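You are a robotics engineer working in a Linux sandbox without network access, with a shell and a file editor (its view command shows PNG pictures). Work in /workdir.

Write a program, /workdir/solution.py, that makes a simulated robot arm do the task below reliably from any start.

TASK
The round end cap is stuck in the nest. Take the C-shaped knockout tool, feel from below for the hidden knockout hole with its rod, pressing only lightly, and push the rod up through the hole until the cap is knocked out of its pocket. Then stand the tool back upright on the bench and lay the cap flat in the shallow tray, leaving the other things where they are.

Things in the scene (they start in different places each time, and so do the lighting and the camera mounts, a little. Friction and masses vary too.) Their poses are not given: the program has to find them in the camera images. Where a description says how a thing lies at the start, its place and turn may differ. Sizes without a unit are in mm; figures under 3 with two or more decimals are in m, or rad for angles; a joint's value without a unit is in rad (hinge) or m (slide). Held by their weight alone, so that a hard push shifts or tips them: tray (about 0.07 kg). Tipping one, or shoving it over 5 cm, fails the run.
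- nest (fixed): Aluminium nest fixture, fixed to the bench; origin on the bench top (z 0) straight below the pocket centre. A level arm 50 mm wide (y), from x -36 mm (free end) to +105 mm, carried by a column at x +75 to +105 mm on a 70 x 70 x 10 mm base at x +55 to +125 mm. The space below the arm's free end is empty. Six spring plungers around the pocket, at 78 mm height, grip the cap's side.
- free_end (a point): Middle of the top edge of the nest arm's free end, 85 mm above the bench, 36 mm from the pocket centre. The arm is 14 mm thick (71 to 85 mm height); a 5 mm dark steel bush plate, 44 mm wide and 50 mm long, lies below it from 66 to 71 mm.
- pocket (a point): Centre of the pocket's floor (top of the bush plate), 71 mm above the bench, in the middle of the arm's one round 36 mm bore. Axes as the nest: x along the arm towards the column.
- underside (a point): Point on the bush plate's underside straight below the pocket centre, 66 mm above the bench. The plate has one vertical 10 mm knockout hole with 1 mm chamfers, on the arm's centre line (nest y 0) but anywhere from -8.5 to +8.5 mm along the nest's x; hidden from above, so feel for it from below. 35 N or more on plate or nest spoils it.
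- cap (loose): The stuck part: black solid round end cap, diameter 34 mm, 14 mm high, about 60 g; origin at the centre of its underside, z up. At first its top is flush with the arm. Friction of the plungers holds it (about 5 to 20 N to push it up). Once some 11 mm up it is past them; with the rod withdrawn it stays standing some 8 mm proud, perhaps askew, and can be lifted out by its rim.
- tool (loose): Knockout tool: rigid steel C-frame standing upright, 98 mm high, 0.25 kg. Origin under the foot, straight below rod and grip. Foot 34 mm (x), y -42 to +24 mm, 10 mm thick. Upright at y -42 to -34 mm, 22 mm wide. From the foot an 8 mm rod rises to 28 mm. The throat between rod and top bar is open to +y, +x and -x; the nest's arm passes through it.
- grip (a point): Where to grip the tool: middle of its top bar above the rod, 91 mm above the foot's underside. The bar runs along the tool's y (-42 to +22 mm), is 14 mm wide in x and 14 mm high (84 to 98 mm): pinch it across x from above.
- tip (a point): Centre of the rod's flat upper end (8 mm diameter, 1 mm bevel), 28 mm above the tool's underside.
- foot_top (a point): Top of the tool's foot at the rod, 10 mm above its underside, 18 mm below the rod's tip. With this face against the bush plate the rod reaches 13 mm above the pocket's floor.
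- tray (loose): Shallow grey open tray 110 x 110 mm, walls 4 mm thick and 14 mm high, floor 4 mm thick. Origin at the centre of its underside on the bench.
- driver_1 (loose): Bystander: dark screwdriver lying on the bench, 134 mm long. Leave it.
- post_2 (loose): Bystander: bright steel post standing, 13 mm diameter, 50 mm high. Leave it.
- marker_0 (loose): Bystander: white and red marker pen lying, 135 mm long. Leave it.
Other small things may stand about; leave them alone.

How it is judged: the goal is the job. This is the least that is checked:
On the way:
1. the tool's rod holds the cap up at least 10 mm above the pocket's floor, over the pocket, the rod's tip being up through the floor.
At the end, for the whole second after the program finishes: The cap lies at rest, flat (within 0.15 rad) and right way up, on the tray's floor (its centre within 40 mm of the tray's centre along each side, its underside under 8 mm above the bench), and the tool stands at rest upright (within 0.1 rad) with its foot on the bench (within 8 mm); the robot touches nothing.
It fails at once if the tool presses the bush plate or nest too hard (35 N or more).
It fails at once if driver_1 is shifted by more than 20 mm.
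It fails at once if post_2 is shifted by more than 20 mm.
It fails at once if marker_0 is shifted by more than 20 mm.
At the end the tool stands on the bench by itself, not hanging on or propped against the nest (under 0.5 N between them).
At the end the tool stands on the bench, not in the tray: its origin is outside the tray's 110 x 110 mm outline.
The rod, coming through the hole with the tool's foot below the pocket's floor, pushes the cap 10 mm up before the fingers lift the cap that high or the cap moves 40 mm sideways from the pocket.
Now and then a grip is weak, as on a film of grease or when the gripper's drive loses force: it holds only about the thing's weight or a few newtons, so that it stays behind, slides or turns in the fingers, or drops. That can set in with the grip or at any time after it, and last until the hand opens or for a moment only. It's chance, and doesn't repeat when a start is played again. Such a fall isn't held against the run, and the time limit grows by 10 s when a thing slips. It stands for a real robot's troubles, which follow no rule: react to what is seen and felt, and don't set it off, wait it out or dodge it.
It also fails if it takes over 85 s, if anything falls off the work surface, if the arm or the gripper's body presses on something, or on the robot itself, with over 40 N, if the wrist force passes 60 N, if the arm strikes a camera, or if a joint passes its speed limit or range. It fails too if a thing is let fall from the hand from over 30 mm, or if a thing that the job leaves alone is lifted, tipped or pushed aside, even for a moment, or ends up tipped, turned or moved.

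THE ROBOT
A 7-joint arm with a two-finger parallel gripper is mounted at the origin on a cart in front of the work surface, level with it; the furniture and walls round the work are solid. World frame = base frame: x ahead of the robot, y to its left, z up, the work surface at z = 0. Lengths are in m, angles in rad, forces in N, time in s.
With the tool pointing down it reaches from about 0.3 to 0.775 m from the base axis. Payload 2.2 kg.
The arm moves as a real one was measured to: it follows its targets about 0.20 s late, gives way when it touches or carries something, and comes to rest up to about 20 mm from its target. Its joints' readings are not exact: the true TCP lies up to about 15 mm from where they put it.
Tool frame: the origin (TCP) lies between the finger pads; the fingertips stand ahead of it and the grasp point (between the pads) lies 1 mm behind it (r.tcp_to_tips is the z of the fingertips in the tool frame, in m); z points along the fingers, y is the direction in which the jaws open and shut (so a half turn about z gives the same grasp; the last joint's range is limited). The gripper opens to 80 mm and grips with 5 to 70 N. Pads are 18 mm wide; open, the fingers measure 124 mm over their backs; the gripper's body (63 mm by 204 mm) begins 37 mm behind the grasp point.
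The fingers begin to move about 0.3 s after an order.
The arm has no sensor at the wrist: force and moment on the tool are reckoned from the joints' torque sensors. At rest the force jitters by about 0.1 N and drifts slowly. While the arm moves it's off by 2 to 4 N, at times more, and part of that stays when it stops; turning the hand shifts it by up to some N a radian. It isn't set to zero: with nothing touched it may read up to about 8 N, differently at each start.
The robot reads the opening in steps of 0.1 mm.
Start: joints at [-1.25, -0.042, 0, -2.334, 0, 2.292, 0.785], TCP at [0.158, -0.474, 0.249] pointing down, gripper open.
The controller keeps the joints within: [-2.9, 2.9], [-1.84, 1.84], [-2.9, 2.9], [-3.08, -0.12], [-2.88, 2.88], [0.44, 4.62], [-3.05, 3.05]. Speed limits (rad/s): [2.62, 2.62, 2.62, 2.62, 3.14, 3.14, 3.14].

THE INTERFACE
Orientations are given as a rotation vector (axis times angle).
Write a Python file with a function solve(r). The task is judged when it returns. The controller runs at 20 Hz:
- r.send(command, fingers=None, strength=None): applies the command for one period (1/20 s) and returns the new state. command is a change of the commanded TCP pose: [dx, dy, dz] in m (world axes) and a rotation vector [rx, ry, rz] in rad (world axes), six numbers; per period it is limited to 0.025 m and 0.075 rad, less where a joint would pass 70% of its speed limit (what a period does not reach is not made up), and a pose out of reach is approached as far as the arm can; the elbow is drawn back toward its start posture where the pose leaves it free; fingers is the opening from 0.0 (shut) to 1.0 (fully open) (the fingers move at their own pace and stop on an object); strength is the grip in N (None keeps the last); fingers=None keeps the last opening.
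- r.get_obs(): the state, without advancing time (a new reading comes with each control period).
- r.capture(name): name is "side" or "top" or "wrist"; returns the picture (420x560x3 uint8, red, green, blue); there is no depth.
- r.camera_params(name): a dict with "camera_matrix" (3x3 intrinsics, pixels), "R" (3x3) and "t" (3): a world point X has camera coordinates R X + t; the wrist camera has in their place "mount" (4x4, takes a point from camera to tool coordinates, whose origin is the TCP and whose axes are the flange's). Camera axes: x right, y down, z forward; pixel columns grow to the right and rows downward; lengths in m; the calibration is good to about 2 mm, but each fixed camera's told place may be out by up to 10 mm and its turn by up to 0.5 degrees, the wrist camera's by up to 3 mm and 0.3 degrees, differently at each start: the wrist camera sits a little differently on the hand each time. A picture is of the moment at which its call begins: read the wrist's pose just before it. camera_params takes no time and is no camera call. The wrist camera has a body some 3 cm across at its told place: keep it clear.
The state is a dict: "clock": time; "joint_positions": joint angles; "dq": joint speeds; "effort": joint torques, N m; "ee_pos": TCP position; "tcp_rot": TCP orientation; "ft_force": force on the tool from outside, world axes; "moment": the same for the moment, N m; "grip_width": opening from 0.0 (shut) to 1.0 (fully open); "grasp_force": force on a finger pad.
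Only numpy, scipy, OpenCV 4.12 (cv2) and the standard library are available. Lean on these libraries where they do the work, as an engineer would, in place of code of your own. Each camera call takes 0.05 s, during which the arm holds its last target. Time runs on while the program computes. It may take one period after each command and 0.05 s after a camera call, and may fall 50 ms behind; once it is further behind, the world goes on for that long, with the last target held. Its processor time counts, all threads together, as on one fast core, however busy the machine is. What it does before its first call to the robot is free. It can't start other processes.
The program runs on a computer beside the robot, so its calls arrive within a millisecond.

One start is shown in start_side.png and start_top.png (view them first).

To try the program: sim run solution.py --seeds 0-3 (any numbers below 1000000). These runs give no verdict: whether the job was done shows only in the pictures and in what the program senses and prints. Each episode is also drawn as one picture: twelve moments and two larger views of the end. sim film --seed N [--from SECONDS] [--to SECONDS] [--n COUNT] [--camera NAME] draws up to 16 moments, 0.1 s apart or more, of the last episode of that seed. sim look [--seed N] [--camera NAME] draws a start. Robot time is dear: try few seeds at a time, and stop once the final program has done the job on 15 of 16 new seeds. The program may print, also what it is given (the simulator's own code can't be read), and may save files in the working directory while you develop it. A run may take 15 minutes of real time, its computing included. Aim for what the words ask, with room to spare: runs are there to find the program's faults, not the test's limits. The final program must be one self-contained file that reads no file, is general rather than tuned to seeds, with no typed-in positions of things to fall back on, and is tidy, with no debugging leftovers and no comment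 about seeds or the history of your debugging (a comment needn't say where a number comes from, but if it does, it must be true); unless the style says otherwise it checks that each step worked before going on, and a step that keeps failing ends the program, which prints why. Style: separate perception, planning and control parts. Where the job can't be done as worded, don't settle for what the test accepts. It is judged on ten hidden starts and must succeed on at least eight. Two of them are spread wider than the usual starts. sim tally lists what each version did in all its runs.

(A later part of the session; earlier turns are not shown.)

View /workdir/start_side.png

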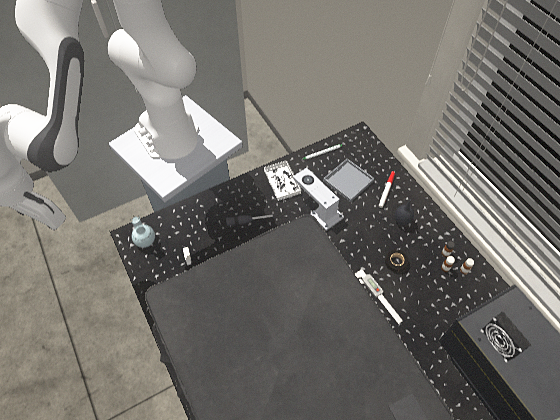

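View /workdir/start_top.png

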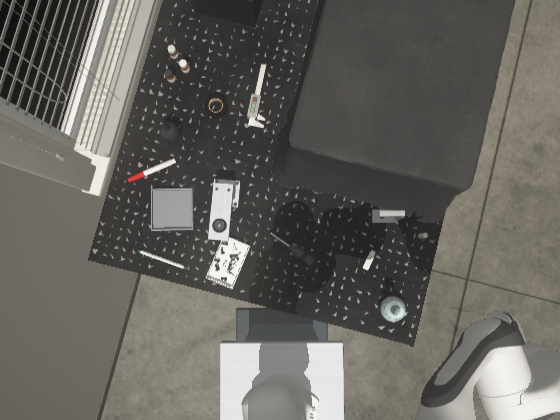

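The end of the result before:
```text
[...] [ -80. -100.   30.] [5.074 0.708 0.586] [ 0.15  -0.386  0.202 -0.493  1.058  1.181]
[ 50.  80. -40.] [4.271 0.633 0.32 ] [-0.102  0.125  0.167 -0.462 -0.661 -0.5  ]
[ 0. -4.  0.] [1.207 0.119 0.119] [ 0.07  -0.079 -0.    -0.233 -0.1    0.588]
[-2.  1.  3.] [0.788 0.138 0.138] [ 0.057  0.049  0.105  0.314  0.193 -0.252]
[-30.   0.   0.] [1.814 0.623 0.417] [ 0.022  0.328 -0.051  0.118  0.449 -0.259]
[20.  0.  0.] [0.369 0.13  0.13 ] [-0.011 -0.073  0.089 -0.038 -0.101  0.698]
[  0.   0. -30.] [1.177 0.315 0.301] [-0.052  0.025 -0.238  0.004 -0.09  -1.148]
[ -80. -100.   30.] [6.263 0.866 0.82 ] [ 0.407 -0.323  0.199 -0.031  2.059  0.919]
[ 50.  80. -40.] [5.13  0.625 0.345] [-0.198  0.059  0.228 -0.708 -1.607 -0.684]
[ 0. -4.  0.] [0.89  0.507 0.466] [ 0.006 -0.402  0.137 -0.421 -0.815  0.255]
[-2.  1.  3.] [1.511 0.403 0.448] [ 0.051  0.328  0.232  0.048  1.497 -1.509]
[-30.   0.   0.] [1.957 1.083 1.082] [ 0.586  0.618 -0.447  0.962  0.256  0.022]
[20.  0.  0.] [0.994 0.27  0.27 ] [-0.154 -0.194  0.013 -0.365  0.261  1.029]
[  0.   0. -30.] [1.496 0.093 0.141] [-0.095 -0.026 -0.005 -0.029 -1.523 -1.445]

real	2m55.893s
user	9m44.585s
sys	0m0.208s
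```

```bash
cd /workdir; python3 -c "
import pickle,cv2,numpy as np
l,s,c=pickle.load(open('d/e1.pkl','rb'))
l,s2,c=pickle.load(open('d/e2.pkl','rb'))
z=lambda a:cv2.resize(a,(800,800),interpolation=cv2.INTER_NEAREST)
cv2.imwrite('d/m.png',np.vstack([np.hstack([z(s[2][0][40:220,370:550]),z(s[7][0][130:360,220:450])]),np.hstack([z(s2[3][0][0:420,70:490]),z(s[8][0][0:240,180:420])])])[...,::-1])
"
```

View /workdir/d/m.png

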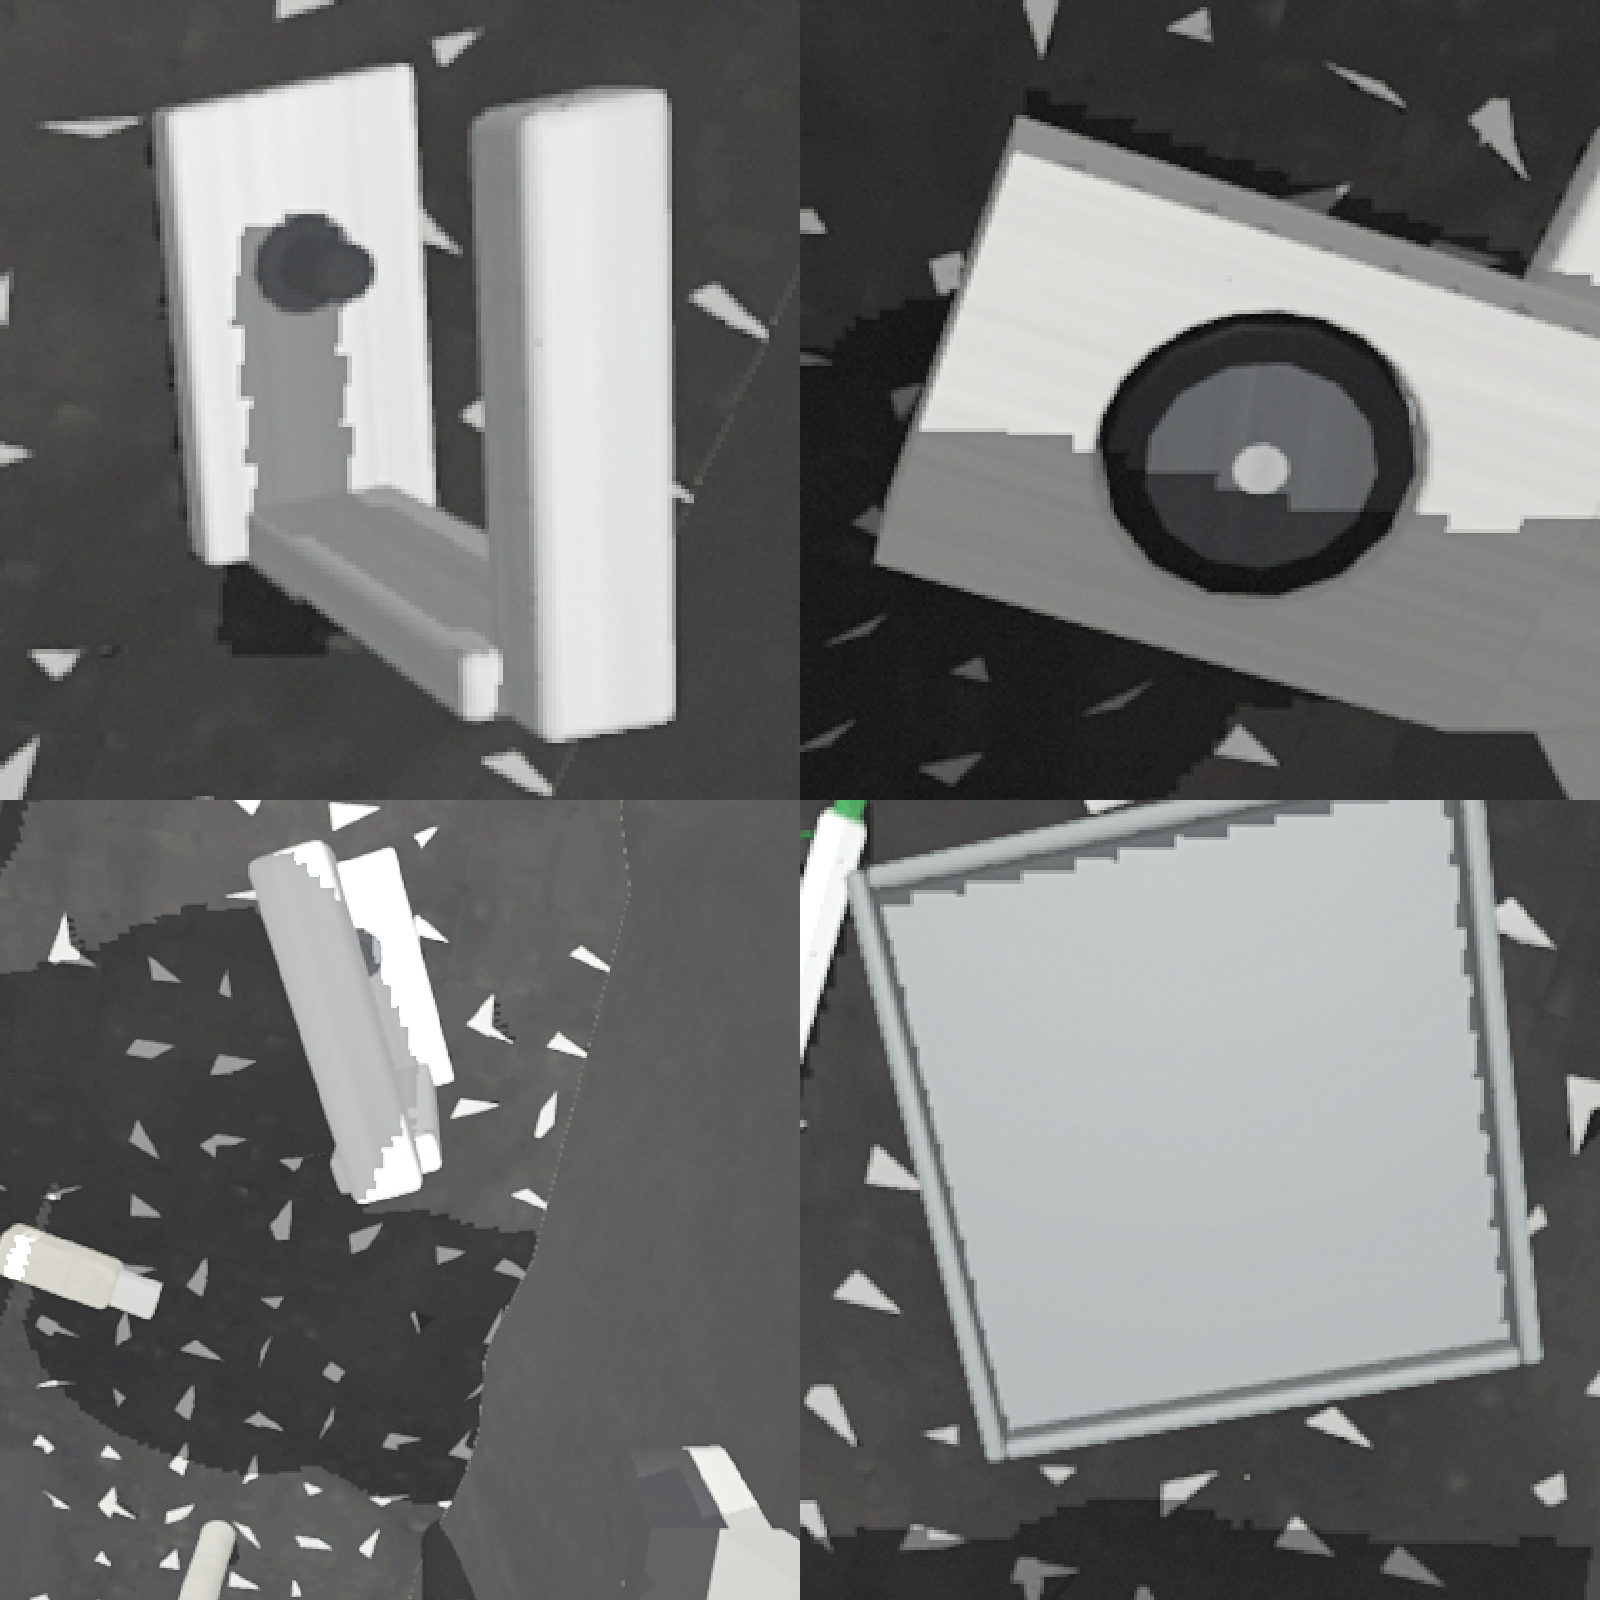

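```bash
cd /workdir; mkdir -p src; cat > src/a_geom.py <<'E'
"""Knock the stuck end cap out of its nest with the C-shaped tool and lay it in the tray.

Parts: geometry, perception, planning, control, and the job that ties them together.
Poses are 4x4 matrices; lengths are in m unless written with MM.
"""
from dataclasses import dataclass
from itertools import product

import cv2
import numpy as np
from scipy import ndimage
from scipy.spatial.transform import Rotation

cv2.setNumThreads(1)
MM = 1e-3


class StepFailed(Exception):
    """A step did not do what it should."""


# ======================================================================================
# Geometry
# ======================================================================================

def pose(xyz=(0, 0, 0), yaw=0.0):
    T = np.eye(4)
    T[:2, :2] = [[np.cos(yaw), -np.sin(yaw)], [np.sin(yaw), np.cos(yaw)]]
    T[:3, 3] = xyz
    return T


def rigid(xyz, rotvec):
    T = pose(xyz)
    T[:3, :3] = Rotation.from_rotvec(rotvec).as_matrix()
    return T


def hand_down(xyz, yaw):
    """Hand pose with the fingers pointing down and the camera side towards `yaw`."""
    return pose(xyz, yaw) @ np.diag([1.0, -1.0, -1.0, 1.0])


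inv = np.linalg.inv


def apply(T, points):
    return np.asarray(points, float) @ T[:3, :3].T + T[:3, 3]


def moved(T, step):
    """T after a step (shift, rotation vector) in world axes about its own origin."""
    out = rigid(T[:3, 3] + step[:3], step[3:])
    out[:3, :3] = out[:3, :3] @ T[:3, :3]
    return out


def shifted(T, offset):
    return pose(offset) @ T


def step_between(A, B):
    """The step that `moved` needs to take A to B."""
    turn = Rotation.from_matrix(B[:3, :3] @ A[:3, :3].T).as_rotvec()
    return np.r_[B[:3, 3] - A[:3, 3], turn]


def yaw_of(T):
    return np.arctan2(T[1, 0], T[0, 0])


def tilt_of(T):
    return np.arccos(np.clip(T[2, 2], -1, 1))


def wrap(angle):
    return (angle + np.pi) % (2 * np.pi) - np.pi


def box(x, y, z):
    """Lower and upper corner of a box whose extents are given in mm."""
    return np.array([x, y, z], float).T * MM


def corners(b):
    return np.array(list(product(*b.T)))


def ring(radius, z, count=36):
    a = np.linspace(0, 2 * np.pi, count, endpoint=False)
    return np.c_[radius * np.cos(a), radius * np.sin(a), np.full(count, z)]


@dataclass
class Model:
    """A bright thing made of boxes, in its own frame."""
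    boxes: list
    height: float           # the height at which most of its outline is seen
    rounding: float = 0.0   # radius of the boxes' edges
    bore: tuple = None      # (radius, height) of a dark disc about the z axis


TOOL = Model([box((-17, 17), (-42, 24), (0, 10)), box((-11, 11), (-42, -34), (8, 85)),
              box((-7, 7), (-42, 22), (84, 98))], height=60 * MM, rounding=1.5 * MM)
NEST = Model([box((-36, 105), (-25, 25), (71, 85)), box((75, 105), (-25, 25), (10, 71)),
              box((55, 125), (-35, 35), (0, 10))], height=85 * MM, bore=(18 * MM, 85 * MM))
TRAY = Model([box((-55, 55), (-55, 55), (0, 14))], height=10 * MM, rounding=1.0 * MM)

TOOL_TIP = np.array([0, 0, 28.0]) * MM
NEST_TOP, POCKET_FLOOR, PLATE_UNDERSIDE = 85 * MM, 71 * MM, 66 * MM
HOLE_RANGE = 8.5 * MM
CAP_RADIUS, CAP_HEIGHT = 17 * MM, 14 * MM
TRAY_FLOOR = 4 * MM
JAW_SPAN = 80 * MM


def finger_shapes(opening):
    """Corner points of both fingers in the hand's frame, with a little to spare."""
    tip = corners(box((-11, 11), (-1, 17), (-12, 10)))
    root = corners(box((-14, 14), (-1, 30), (-50, -30)))
    finger = np.vstack([tip, root]) + [0, opening / 2, 0]
    return [finger, finger * [1, -1, 1]]

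E
cat > src/b_perc.py <<'E'

# ======================================================================================
# Perception
# ======================================================================================

class View:
    """One picture, the pose of its camera, and the parts of it that are of no use."""

    def __init__(self, image, K, camera):
        self.K, self.camera, self.to_camera = K, camera, inv(camera)
        self.grey = cv2.cvtColor(image, cv2.COLOR_RGB2GRAY).astype(np.float32)
        self.bench_level = float(np.percentile(self.grey[::4, ::4], 40))
        self.hidden = np.zeros(self.grey.shape, np.uint8)

    def project(self, points):
        p = apply(self.to_camera, points) @ self.K.T
        return p[..., :2] / np.maximum(p[..., 2:], 0.01)

    def on_plane(self, pixel, z):
        """The point at height z that is seen at a pixel."""
        ray = self.camera[:3, :3] @ np.linalg.solve(self.K, [pixel[0], pixel[1], 1.0])
        return self.camera[:3, 3] + ray * (z - self.camera[2, 3]) / ray[2]

    def scale_at(self, points):
        """Pixels per metre."""
        return self.K[0, 0] / np.maximum(apply(self.to_camera, points)[..., 2], 0.01)

    def draw(self, canvas, points, value=1, origin=(0, 0)):
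        hull = cv2.convexHull(np.round((self.project(points) - origin) * 16).astype(np.int32))
        cv2.fillConvexPoly(canvas, hull, value, shift=4)

    def hide(self, T, shapes):
        for points in shapes:
            self.draw(self.hidden, apply(T, points))

    def brightness(self, speck_px):
        """0 on the bench, 1 on bright things, with specks narrower than speck_px removed."""
        size = int(speck_px) | 1
        plain = cv2.medianBlur(self.grey.astype(np.uint8), max(size, 3)).astype(np.float32)
        out = np.clip((plain / self.bench_level - 1.25) / 0.75, 0, 1)
        out[self.hidden > 0] = 0.5
        return out


def sample(image, pixels, outside=0.0):
    at = np.moveaxis(pixels[..., ::-1], -1, 0)
    return ndimage.map_coordinates(image, at, order=1, cval=outside, output=np.float32)


def outline_template(view, model, T):
    """A kernel that scores 1 on the model's outline, and its top left corner in the picture."""
    shapes = [apply(T, corners(b)) for b in model.boxes]
    margin = max(3, int(8 * MM * view.scale_at(T[:3, 3])))
    pixels = view.project(np.vstack(shapes))
    origin = np.floor(pixels.min(0)).astype(int) - margin
    size = np.minimum(np.ceil(pixels.max(0)).astype(int) + margin - origin, 900)
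    inside = np.zeros(size[::-1], np.uint8)
    for points in shapes:
        view.draw(inside, points, origin=origin)
    around = cv2.dilate(inside, np.ones((2 * margin + 1,) * 2, np.uint8)) - inside
    dark = around / max(around.sum(), 1)
    if model.bore:
        disc = np.zeros_like(inside)
        view.draw(disc, apply(T, ring(*model.bore)), origin=origin)
        inside[disc > 0] = 0
        dark = 0.6 * dark + 0.4 * disc / max(disc.sum(), 1)
    return (inside / max(inside.sum(), 1) - dark).astype(np.float32), origin


def match_outline(view, bright, model, guesses, reach):
    """Slide the outline of each guessed pose by up to `reach`; returns the best (score, pose)."""
    best = (-1.0, guesses[0])
    for T in guesses:
        anchor = apply(T, [0, 0, model.height])
        kernel, origin = outline_template(view, model, T)
        slack = int(reach * view.scale_at(anchor)) + 1
        shift = np.float32([[1, 0, slack - origin[0]], [0, 1, slack - origin[1]]])
        size = (kernel.shape[1] + 2 * slack, kernel.shape[0] + 2 * slack)
        window = cv2.warpAffine(bright, shift, size, flags=cv2.INTER_NEAREST, borderValue=0.5)
        _, score, _, at = cv2.minMaxLoc(cv2.matchTemplate(window, kernel, cv2.TM_CCORR))
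        if score > best[0]:
            found = view.on_plane(view.project(anchor) + np.array(at) - slack, anchor[2])
            best = (score, shifted(T, found - anchor))
    return best


def turned(T, yaws):
    return [moved(T, np.r_[0, 0, 0, 0, 0, yaw]) for yaw in yaws]


def outline_points(view, model, T):
    """Points of the model's visible outline, their dark-side normals in the picture, and how
    far out (in pixels) the rounded edge lies from each."""
    eye = apply(inv(T), view.camera[:3, 3])
    points, along, outward = [], [], []
    for b in model.boxes:
        core = b + np.array([[1], [-1]]) * model.rounding
        facing = np.array([eye < core[0], eye > core[1]])
        for k, a, c in product(range(3), (0, 1), (0, 1)):
            i, j = (k + 1) % 3, (k + 2) % 3
            if facing[a, i] == facing[c, j]:
                continue
            count = max(2, int((core[1, k] - core[0, k]) / (2 * MM)))
            edge = np.zeros((count, 3))
            edge[:, k] = np.linspace(core[0, k] + MM, core[1, k] - MM, count)
            edge[:, i], edge[:, j] = core[a, i], core[c, j]
            points.append(edge)
            along.append(np.tile(np.eye(3)[k], (count, 1)))
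            outward.append(edge - core.mean(0))
    on_boxes = sum(map(len, points))
    if model.bore:
        rim, radial = ring(*model.bore, 60), ring(1.0, 0.0, 60)
        points.append(rim)
        along.append(np.cross([0, 0, 1], radial))
        outward.append(-radial * MM)
    points, along, outward = map(np.vstack, (points, along, outward))
    world = apply(T, points)
    pixels = view.project(world)
    tangent = view.project(apply(T, points + along * MM)) - pixels
    normals = tangent[:, ::-1] * [1, -1] / (np.linalg.norm(tangent, axis=1)[:, None] + 1e-9)
    side = np.sum(normals * (view.project(apply(T, points + 0.1 * outward)) - pixels), axis=1)
    normals *= np.sign(side)[:, None]
    offsets = model.rounding * view.scale_at(world)

    body = np.zeros_like(view.hidden)
    for b in model.boxes:
        view.draw(body, apply(T, corners(b)))
    beyond = pixels + normals * (offsets * 1.5 + 3)[:, None]
    keep = sample(body, beyond, outside=1) < 0.5
    keep[on_boxes:] = True
    for probe in (beyond, pixels - 3 * normals):
        keep &= sample(view.hidden, probe, outside=1) == 0
    return points[keep], normals[keep], offsets[keep]


def find_edges(view, pixels, normals, reach):
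    """Distance along each normal to the best bright-to-dark edge, and whether there is one."""
    steps = np.arange(-reach - 2, reach + 2.1, 0.5)
    profile = sample(view.grey, pixels[:, None] + steps[:, None] * normals[:, None])
    drop = profile[:, :-4] - profile[:, 4:]
    contrast = drop / (profile[:, :-4] + profile[:, 4:] + 10)
    at = steps[2:-2]
    merit = np.minimum(contrast, 0.45) * (1 - 0.5 * (at / (reach + 1)) ** 2)
    peak = merit.argmax(1)
    near = np.abs(at - at[peak][:, None]) <= 1.5
    weights = np.maximum(drop, 0) ** 2 * near + 1e-9
    distance = (weights * at).sum(1) / weights.sum(1)
    return distance, contrast[np.arange(len(peak)), peak] > 0.1


def fit_outline(view, model, guess, spread, reaches=(8, 5, 3, 2)):
    """Refine a pose on the picture's edges. `spread` is the guess's uncertainty in x, y, z and
    about these axes. Returns the share of the outline that is confirmed, and the pose."""
    T, share = guess, 0.0
    for reach in reaches:
        points, normals, offsets = outline_points(view, model, T)
        if len(points) < 12:
            return 0.0, guess
        pixels = view.project(apply(T, points))
        distance, found = find_edges(view, pixels + normals * offsets[:, None], normals, reach)
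        slopes = np.stack([np.sum(normals * (view.project(apply(moved(T, d), points)) - pixels), 1)
                           for d in np.eye(6) * 1e-4], 1) / 1e-4
        prior, step = np.diag(1 / np.asarray(spread)), np.zeros(6)
        pull = prior @ step_between(T, guess)
        for width in (reach, reach / 2, max(reach / 4, 0.6), max(reach / 4, 0.6)):
            w = 0.5 * found / np.sqrt(1 + ((distance - slopes @ step) / width) ** 4)
            step = np.linalg.lstsq(np.vstack([slopes * w[:, None], prior]),
                                   np.r_[distance * w, pull], rcond=None)[0]
        T = moved(T, step)
        share = float(np.mean(found & (np.abs(distance - slopes @ step) < 1.2)))
    return share, T


def find_on_bench(view, model, yaw_range, not_near=()):
    """Search a whole overhead picture for an upright model within the arm's reach."""
    bright = view.brightness(3)
    small = cv2.resize(bright, None, fx=0.5, fy=0.5, interpolation=cv2.INTER_AREA)
    below = view.camera[:3, 3] * [1, 1, 0]
    anchor = view.project(below + [0, 0, model.height])
    yaws = np.arange(0, yaw_range, np.radians(15))
    scores = []
    for yaw in yaws:
        kernel, origin = outline_template(view, model, pose(below, yaw))
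        kernel = 4 * cv2.resize(kernel, None, fx=0.5, fy=0.5, interpolation=cv2.INTER_AREA)
        centre = np.clip((anchor - origin) / 2, 0, np.array(kernel.shape[::-1]) - 1).astype(int)
        scores.append(cv2.filter2D(small, -1, kernel, anchor=tuple(map(int, centre))))
    score, best_yaw = np.max(scores, 0), yaws[np.argmax(scores, 0)]
    rows, cols = np.nonzero((score == ndimage.maximum_filter(score, 11)) & (score > 0.25))
    results = []
    for i in np.argsort(-score[rows, cols]):
        xy = view.on_plane((2 * cols[i] + 0.5, 2 * rows[i] + 0.5), model.height)[:2]
        if not (0.25 < np.hypot(*xy) < 0.82 and xy[0] > 0.1):
            continue
        if any(np.linalg.norm(xy - centre) < radius for centre, radius in not_near):
            continue
        start = pose((*xy, 0), best_yaw[rows[i], cols[i]])
        turns = [t + flip for t in (-0.2, -0.1, 0, 0.1, 0.2) for flip in (0, np.pi)]
        match, T = match_outline(view, bright, model, turned(start, turns), 25 * MM)
        share, T = fit_outline(view, model, T, (0.01, 0.01, 1e-5, 1e-5, 1e-5, 0.2), (2, 2))
        results.append((match + 0.5 * share, T))
        if len(results) == 4:
            break
    return max(results, key=lambda found: found[0], default=(0.0, None))

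E
cat > t_top.py <<'E'
import pickle,time
exec(open('src/a_geom.py').read()+open('src/b_perc.py').read())
def fv(img,c):
    T=np.eye(4);T[:3,:3]=c['R'];T[:3,3]=c['t'];return View(img,c['camera_matrix'],inv(T))
def overlay(im,v,model,T,col=(255,0,0),s=1):
    p,n,o=outline_points(v,model,T)
    for x in v.project(apply(T,p))+n*o[:,None]: cv2.circle(im,tuple(int(round(k)) for k in (x+.5)*s-.5),0 if s<3 else 1,col,-1)
if __name__=='__main__':
  ims=[]
  for s in range(20):
    d=pickle.load(open(f'd/fx{s}.pkl','rb'));t=time.process_time();v=fv(*d['top'])
    sn,N=find_on_bench(v,NEST,2*np.pi);sy,Y=find_on_bench(v,TRAY,np.pi/2)
    st,T=find_on_bench(v,TOOL,np.pi,[(N[:2,3],.06),(apply(N,[.08,0,0])[:2],.06),(Y[:2,3],.07)])
    print(s,' | '.join('%.2f (%.3f %.3f %.2f)'%(a,*b[:2,3],yaw_of(b)) for a,b in ((sn,N),(sy,Y),(st,T))),'q7 %.2f'%(-2.356+np.arctan2(T[1,3],T[0,3])-yaw_of(T)),'%.2f s'%(time.process_time()-t),v.bench_level)
    im=cv2.resize(d['top'][0],None,fx=2,fy=2)
    for m,P in ((NEST,N),(TRAY,Y),(TOOL,T)): overlay(im,v,m,P,s=2)
    ims.append(im[260:660,200:900])
  cv2.imwrite('d/m.png',np.vstack([np.hstack(ims[i*3:i*3+3]) for i in range(3,6)]+[np.hstack([ims[18],ims[19],ims[7]])])[...,::-1])
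E
python3 t_top.py
```

View /workdir/d/m.png

```text
0 0.82 (0.646 0.127 2.82) | 1.27 (0.460 0.320 0.21) | 1.21 (0.470 -0.154 -3.05) q7 0.37 0.27 s 74.0
1 1.21 (0.490 0.096 0.27) | 1.27 (0.557 0.340 1.35) | 1.04 (0.496 -0.142 -3.04) q7 0.40 0.24 s 80.0
2 1.21 (0.527 0.166 -0.24) | 1.30 (0.588 0.335 0.28) | 1.29 (0.483 -0.157 3.05) q7 -5.72 0.24 s 74.0
3 1.19 (0.506 0.054 0.05) | 1.33 (0.559 0.349 1.44) | 1.22 (0.496 -0.182 3.04) q7 -5.75 0.24 s 79.0
4 0.75 (0.562 0.317 -3.00) | 1.34 (0.497 0.299 0.28) | 1.26 (0.447 -0.103 2.85) q7 -5.43 0.24 s 66.0
5 0.80 (0.595 0.082 3.09) | 1.34 (0.488 0.397 -0.07) | 1.22 (0.456 -0.121 3.12) q7 -5.74 0.24 s 71.0
6 0.77 (0.414 0.328 -0.26) | 1.35 (0.487 0.329 1.30) | 1.28 (0.327 -0.339 2.65) q7 -5.81 0.23 s 67.0
7 1.15 (0.524 0.140 -0.16) | 1.23 (0.521 0.234 0.31) | 1.19 (0.495 -0.236 2.97) q7 -5.77 0.23 s 73.0
8 0.79 (0.602 0.157 -2.89) | 1.39 (0.499 0.326 1.42) | 1.23 (0.446 -0.225 2.76) q7 -5.58 0.23 s 70.0
9 0.76 (0.598 0.286 3.07) | 1.37 (0.527 0.279 -0.12) | 1.22 (0.420 -0.285 2.65) q7 -5.60 0.23 s 67.0
10 1.13 (0.453 0.116 -0.21) | 1.30 (0.485 0.349 1.36) | 1.24 (0.473 -0.072 3.10) q7 -5.60 0.23 s 81.0
11 1.14 (0.472 0.064 -0.28) | 1.14 (0.548 0.219 0.10) | 1.30 (0.453 -0.185 3.05) q7 -5.79 0.23 s 75.0
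12 1.16 (0.567 0.199 -0.19) | 1.26 (0.490 0.290 -0.02) | 1.22 (0.495 -0.256 3.09) q7 -5.93 0.25 s 73.0
13 1.17 (0.469 0.154 -0.14) | 1.30 (0.540 0.388 0.01) | 1.24 (0.463 -0.231 2.89) q7 -5.71 0.22 s 78.0
14 1.22 (0.540 0.075 0.22) | 1.32 (0.560 0.351 1.42) | 1.27 (0.485 -0.036 0.60) q7 -3.03 0.23 s 73.0
15 0.72 (0.546 0.381 3.10) | 1.32 (0.476 0.378 -0.06) | 1.26 (0.439 -0.098 3.11) q7 -5.69 0.22 s 72.0
16 0.71 (0.466 0.331 0.11) | 1.34 (0.537 0.327 0.10) | 1.24 (0.410 -0.320 -0.49) q7 -2.53 0.23 s 71.0
17 1.07 (0.537 0.054 -0.08) | 1.29 (0.530 0.367 0.04) | 1.10 (0.382 -0.151 2.82) q7 -5.55 0.23 s 72.0
18 0.72 (0.613 0.235 1.70) | 1.31 (0.589 0.311 0.14) | 0.84 (0.742 0.077 1.44) q7 -3.69 0.22 s 76.0
19 0.72 (0.421 0.355 -0.04) | 1.29 (0.492 0.370 -0.03) | 1.18 (0.513 -0.155 -2.97) q7 0.32 0.22 s 77.0
```

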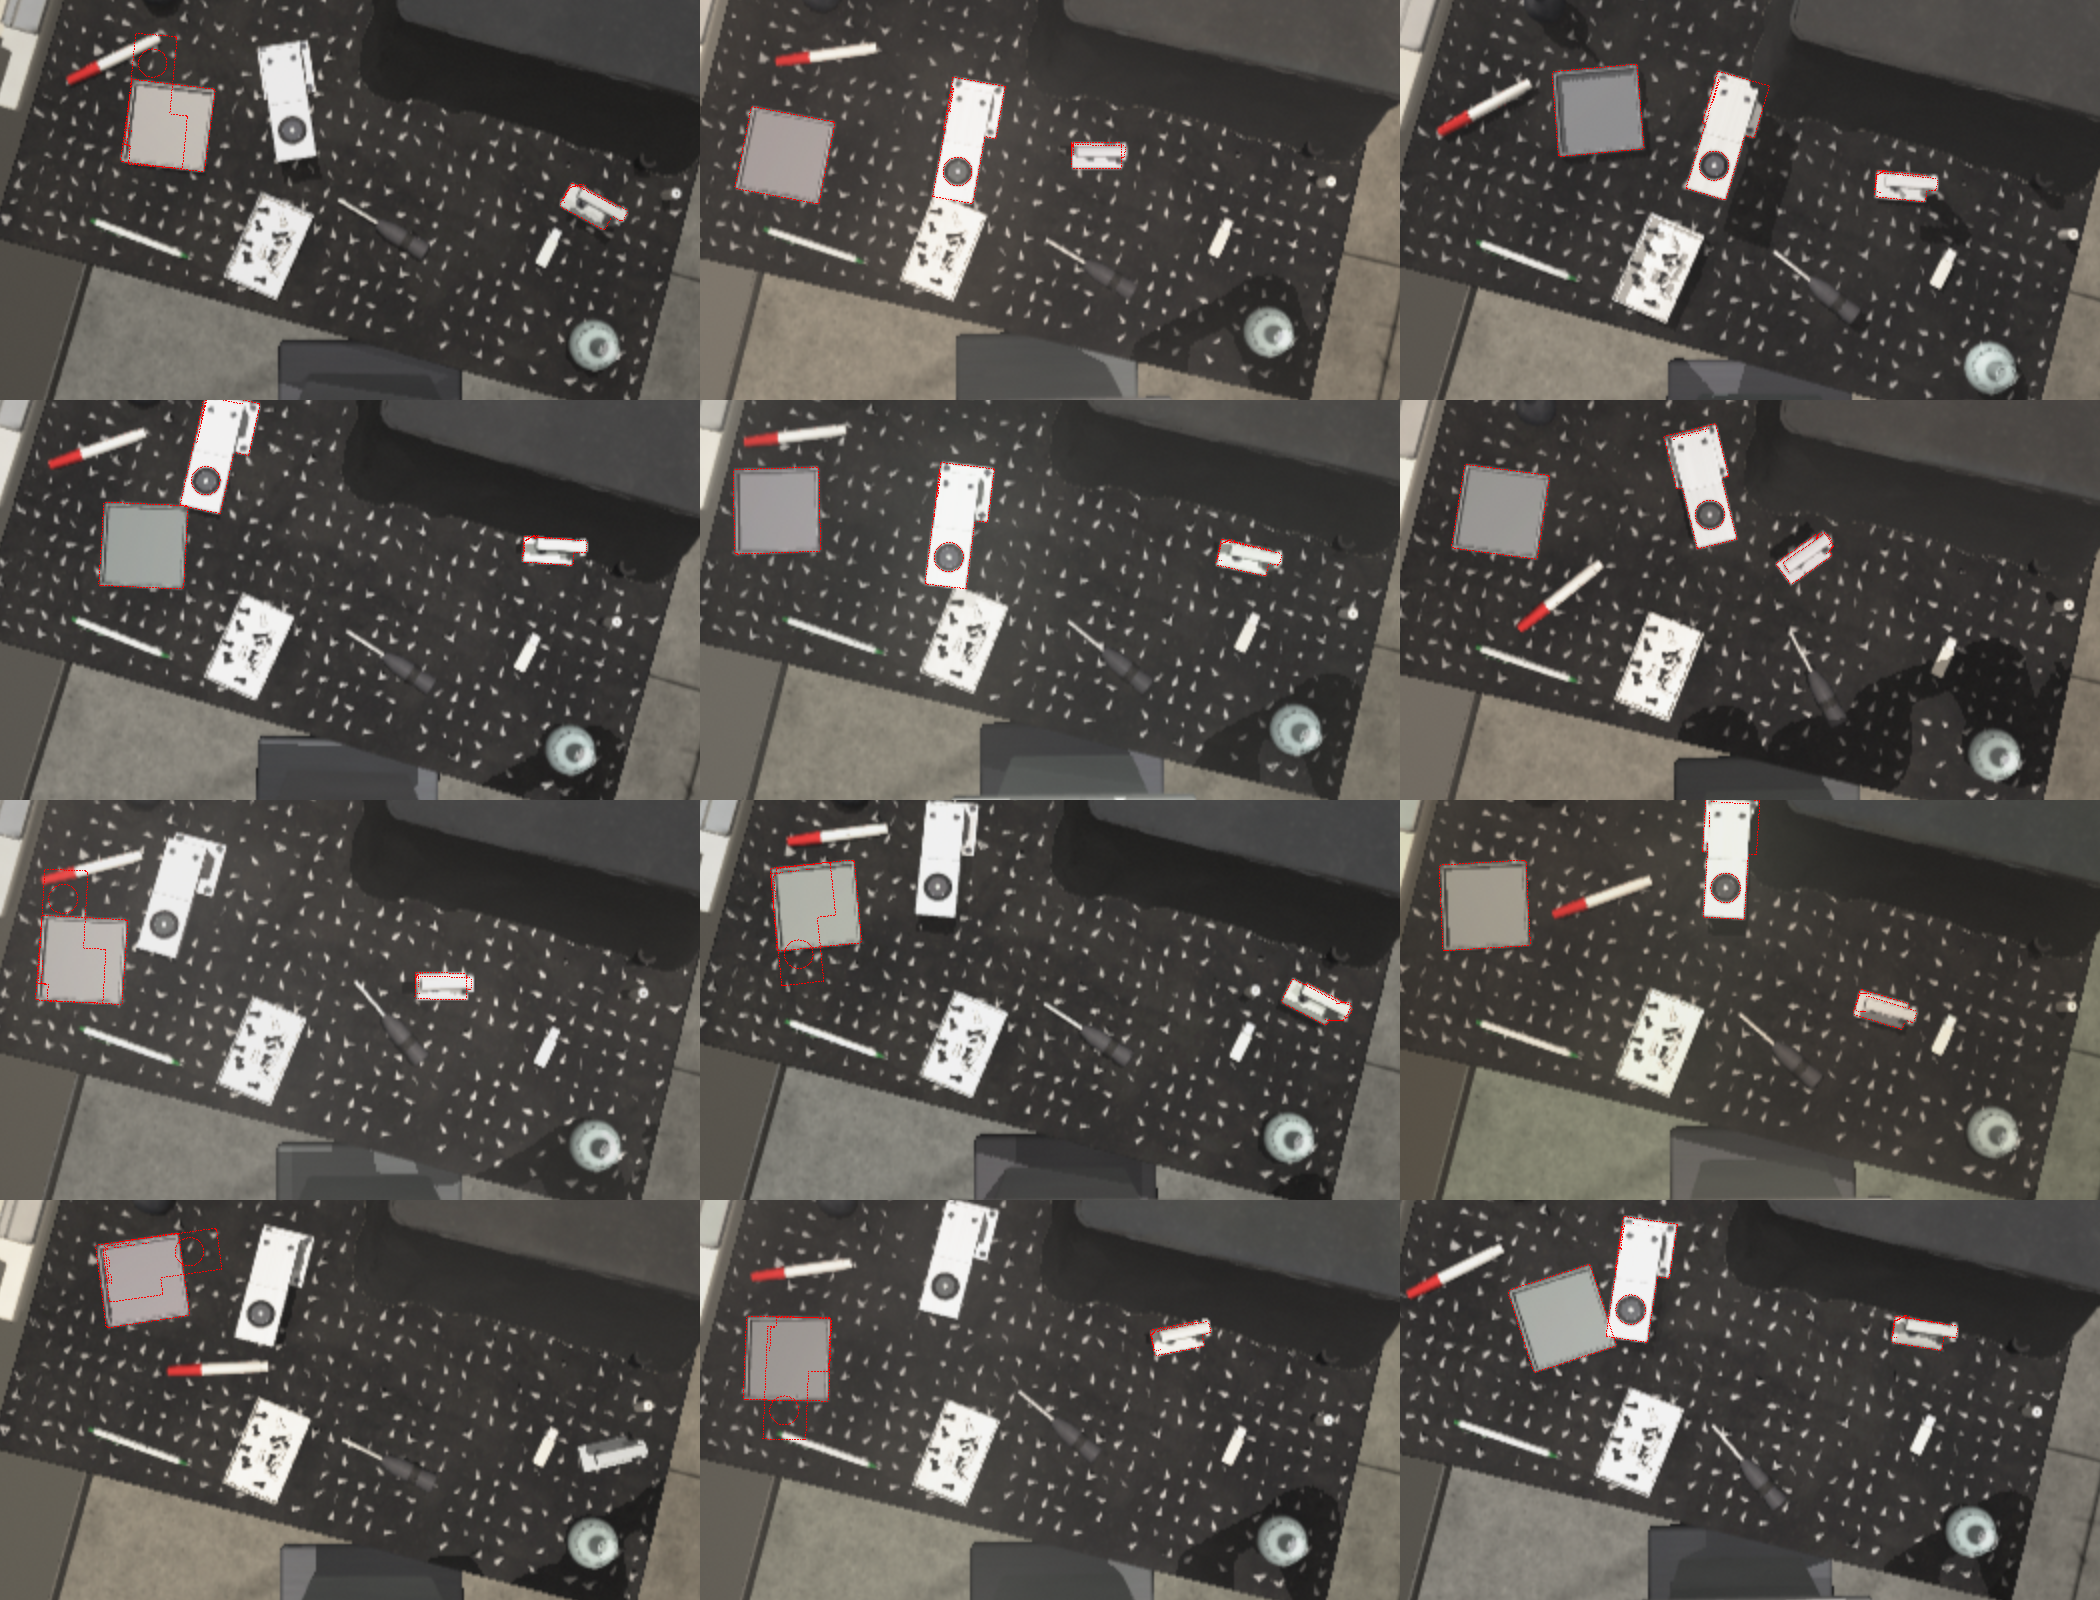

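```bash
cd /workdir; python3 - <<'E'
s=open('src/b_perc.py').read()
s=s.replace("self.bench_level = float(np.percentile(self.grey[::4, ::4], 40))","self.bench_level = float(np.percentile(self.grey[60:-60:3, 100:-100:3], 35))")
s=s.replace("""        kernel, origin = outline_template(view, model, pose(below, yaw))
""","""        kernel, origin = outline_template(view, main_part, pose(below, yaw))
""")
s=s.replace("""    scores = []
""","""    main_part = replace(model, boxes=model.boxes[:1])
    scores = []
""").replace("if len(results) == 4:","if len(results) == 6:")
s+='''
class BulkMap:
    """Where bulky things stand: patches of an overhead picture without the bench's speckle."""
    CELL, CORNER, SHAPE = 4 * MM, np.array([0.0, -0.8]), (250, 400)

    def __init__(self, view, low_things):
        cells = np.moveaxis(np.indices(self.SHAPE), 0, -1) * self.CELL + self.CORNER
        ground = np.dstack([cells, np.zeros(self.SHAPE)])
        background = cv2.medianBlur(view.grey.astype(np.uint8), 9).astype(np.float32)
        specks = (view.grey > 1.5 * background + 8) & (background < 1.7 * view.bench_level)
        for model, T in low_things:
            canvas = np.zeros_like(view.hidden)
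            for b in model.boxes:
                view.draw(canvas, apply(T, corners(b)))
            specks |= canvas > 0
        pixels = view.project(ground)
        to_speck = sample(ndimage.distance_transform_edt(~specks), pixels, outside=100)
        self.to_speck = to_speck / view.scale_at(ground)
        cores = self.to_speck > 28 * MM
        bulky = ndimage.distance_transform_edt(~cores) * self.CELL < 24 * MM
        self.depths = self.CELL * (ndimage.distance_transform_edt(bulky)
                                   - ndimage.distance_transform_edt(~bulky))

    def depth(self, points):
        """How far each point lies inside a bulky thing's outline; negative outside."""
        at = (np.asarray(points)[:, :2] - self.CORNER) / self.CELL
        return ndimage.map_coordinates(self.depths, at.T, order=1, mode="nearest")

'''
open('src/b_perc.py','w').write(s)
s=open('src/a_geom.py').read().replace("import dataclass","import dataclass, replace");open('src/a_geom.py','w').write(s)
s=open('t_top.py').read()
s=s.replace("sn,N=find_on_bench(v,NEST,2*np.pi);sy,Y=find_on_bench(v,TRAY,np.pi/2)","sy,Y=find_on_bench(v,TRAY,np.pi/2);sn,N=find_on_bench(v,NEST,2*np.pi,[(Y[:2,3],.06)])")
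s=s.replace("    ims.append(im[260:660,200:900])","""    B=BulkMap(v,[(TRAY,Y),(TOOL,T),(NEST,N)])
    for c in cv2.findContours((B.depths>0).astype('u1'),cv2.RETR_LIST,cv2.CHAIN_APPROX_NONE)[0]:
        xy=c[:,0,::-1]*B.CELL+B.CORNER;cv2.polylines(im,[(v.project(np.c_[xy,xy[:,0]*0])*2).astype('i4')],True,(0,255,0))
    ims.append(im[180:660,200:900])""")
open('t_top.py','w').write(s)
E
python3 t_top.py
```

View /workdir/d/m.png

```text
0 0.81 (0.647 0.127 2.82) | 1.30 (0.460 0.320 0.21) | 1.24 (0.467 -0.137 0.18) q7 -2.83 0.31 s 53.0
1 0.74 (0.612 0.138 -2.76) | 1.29 (0.557 0.340 1.35) | 1.19 (0.492 -0.125 0.18) q7 -2.78 0.31 s 54.0
2 0.77 (0.654 0.133 2.86) | 1.36 (0.588 0.335 0.28) | 1.31 (0.483 -0.157 3.05) q7 -5.72 0.30 s 52.0
3 0.73 (0.638 0.043 2.92) | 1.35 (0.559 0.349 1.44) | 1.26 (0.497 -0.165 -0.08) q7 -2.60 0.30 s 58.0
4 1.11 (0.510 0.165 -0.25) | 1.34 (0.497 0.299 0.28) | 1.26 (0.447 -0.103 2.85) q7 -5.43 0.30 s 54.0
5 0.79 (0.590 0.083 3.09) | 1.35 (0.488 0.397 -0.07) | 1.25 (0.454 -0.103 0.08) q7 -2.66 0.30 s 58.0
6 0.78 (0.422 0.354 -0.24) | 1.35 (0.487 0.329 1.30) | 1.29 (0.327 -0.339 2.65) q7 -5.81 0.29 s 59.0
7 0.79 (0.652 0.121 3.01) | 1.23 (0.521 0.234 0.31) | 1.24 (0.495 -0.236 2.97) q7 -5.77 0.29 s 56.0
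8 0.80 (0.601 0.157 -2.89) | 1.41 (0.499 0.326 1.42) | 1.24 (0.446 -0.225 2.76) q7 -5.58 0.29 s 57.0
9 0.77 (0.598 0.285 3.06) | 1.37 (0.527 0.279 1.45) | 1.28 (0.420 -0.285 2.65) q7 -5.60 0.29 s 52.0
10 0.81 (0.591 0.089 2.97) | 1.33 (0.485 0.349 1.36) | 1.23 (0.473 -0.055 -0.02) q7 -2.45 0.30 s 62.0
11 1.00 (0.472 0.064 -0.28) | 1.37 (0.548 0.219 0.10) | 1.27 (0.454 -0.167 -0.05) q7 -2.66 0.29 s 51.0
12 0.74 (0.559 0.299 3.10) | 1.29 (0.490 0.290 -0.02) | 1.24 (0.495 -0.239 -0.04) q7 -2.77 0.29 s 55.0
13 0.75 (0.606 0.133 2.99) | 1.34 (0.540 0.388 0.01) | 1.28 (0.467 -0.214 -0.25) q7 -2.54 0.29 s 62.0
14 1.09 (0.540 0.075 0.23) | 1.35 (0.560 0.351 1.42) | 1.30 (0.485 -0.036 0.60) q7 -3.03 0.29 s 51.0
15 1.12 (0.513 0.256 -0.26) | 1.33 (0.476 0.378 -0.06) | 1.26 (0.439 -0.098 3.11) q7 -5.69 0.29 s 66.0
16 0.74 (0.426 0.105 2.78) | 1.36 (0.537 0.327 0.10) | 1.28 (0.410 -0.320 -0.49) q7 -2.53 0.30 s 55.0
17 0.97 (0.537 0.054 -0.08) | 1.32 (0.530 0.367 0.04) | 1.19 (0.382 -0.151 2.82) q7 -5.55 0.29 s 58.0
18 1.09 (0.533 0.145 -0.24) | 1.35 (0.589 0.311 0.14) | 1.18 (0.352 -0.289 0.23) q7 -3.27 0.28 s 55.0
19 1.12 (0.574 0.153 -0.25) | 1.35 (0.492 0.370 -0.03) | 1.23 (0.513 -0.155 -2.97) q7 0.32 0.29 s 61.0
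```

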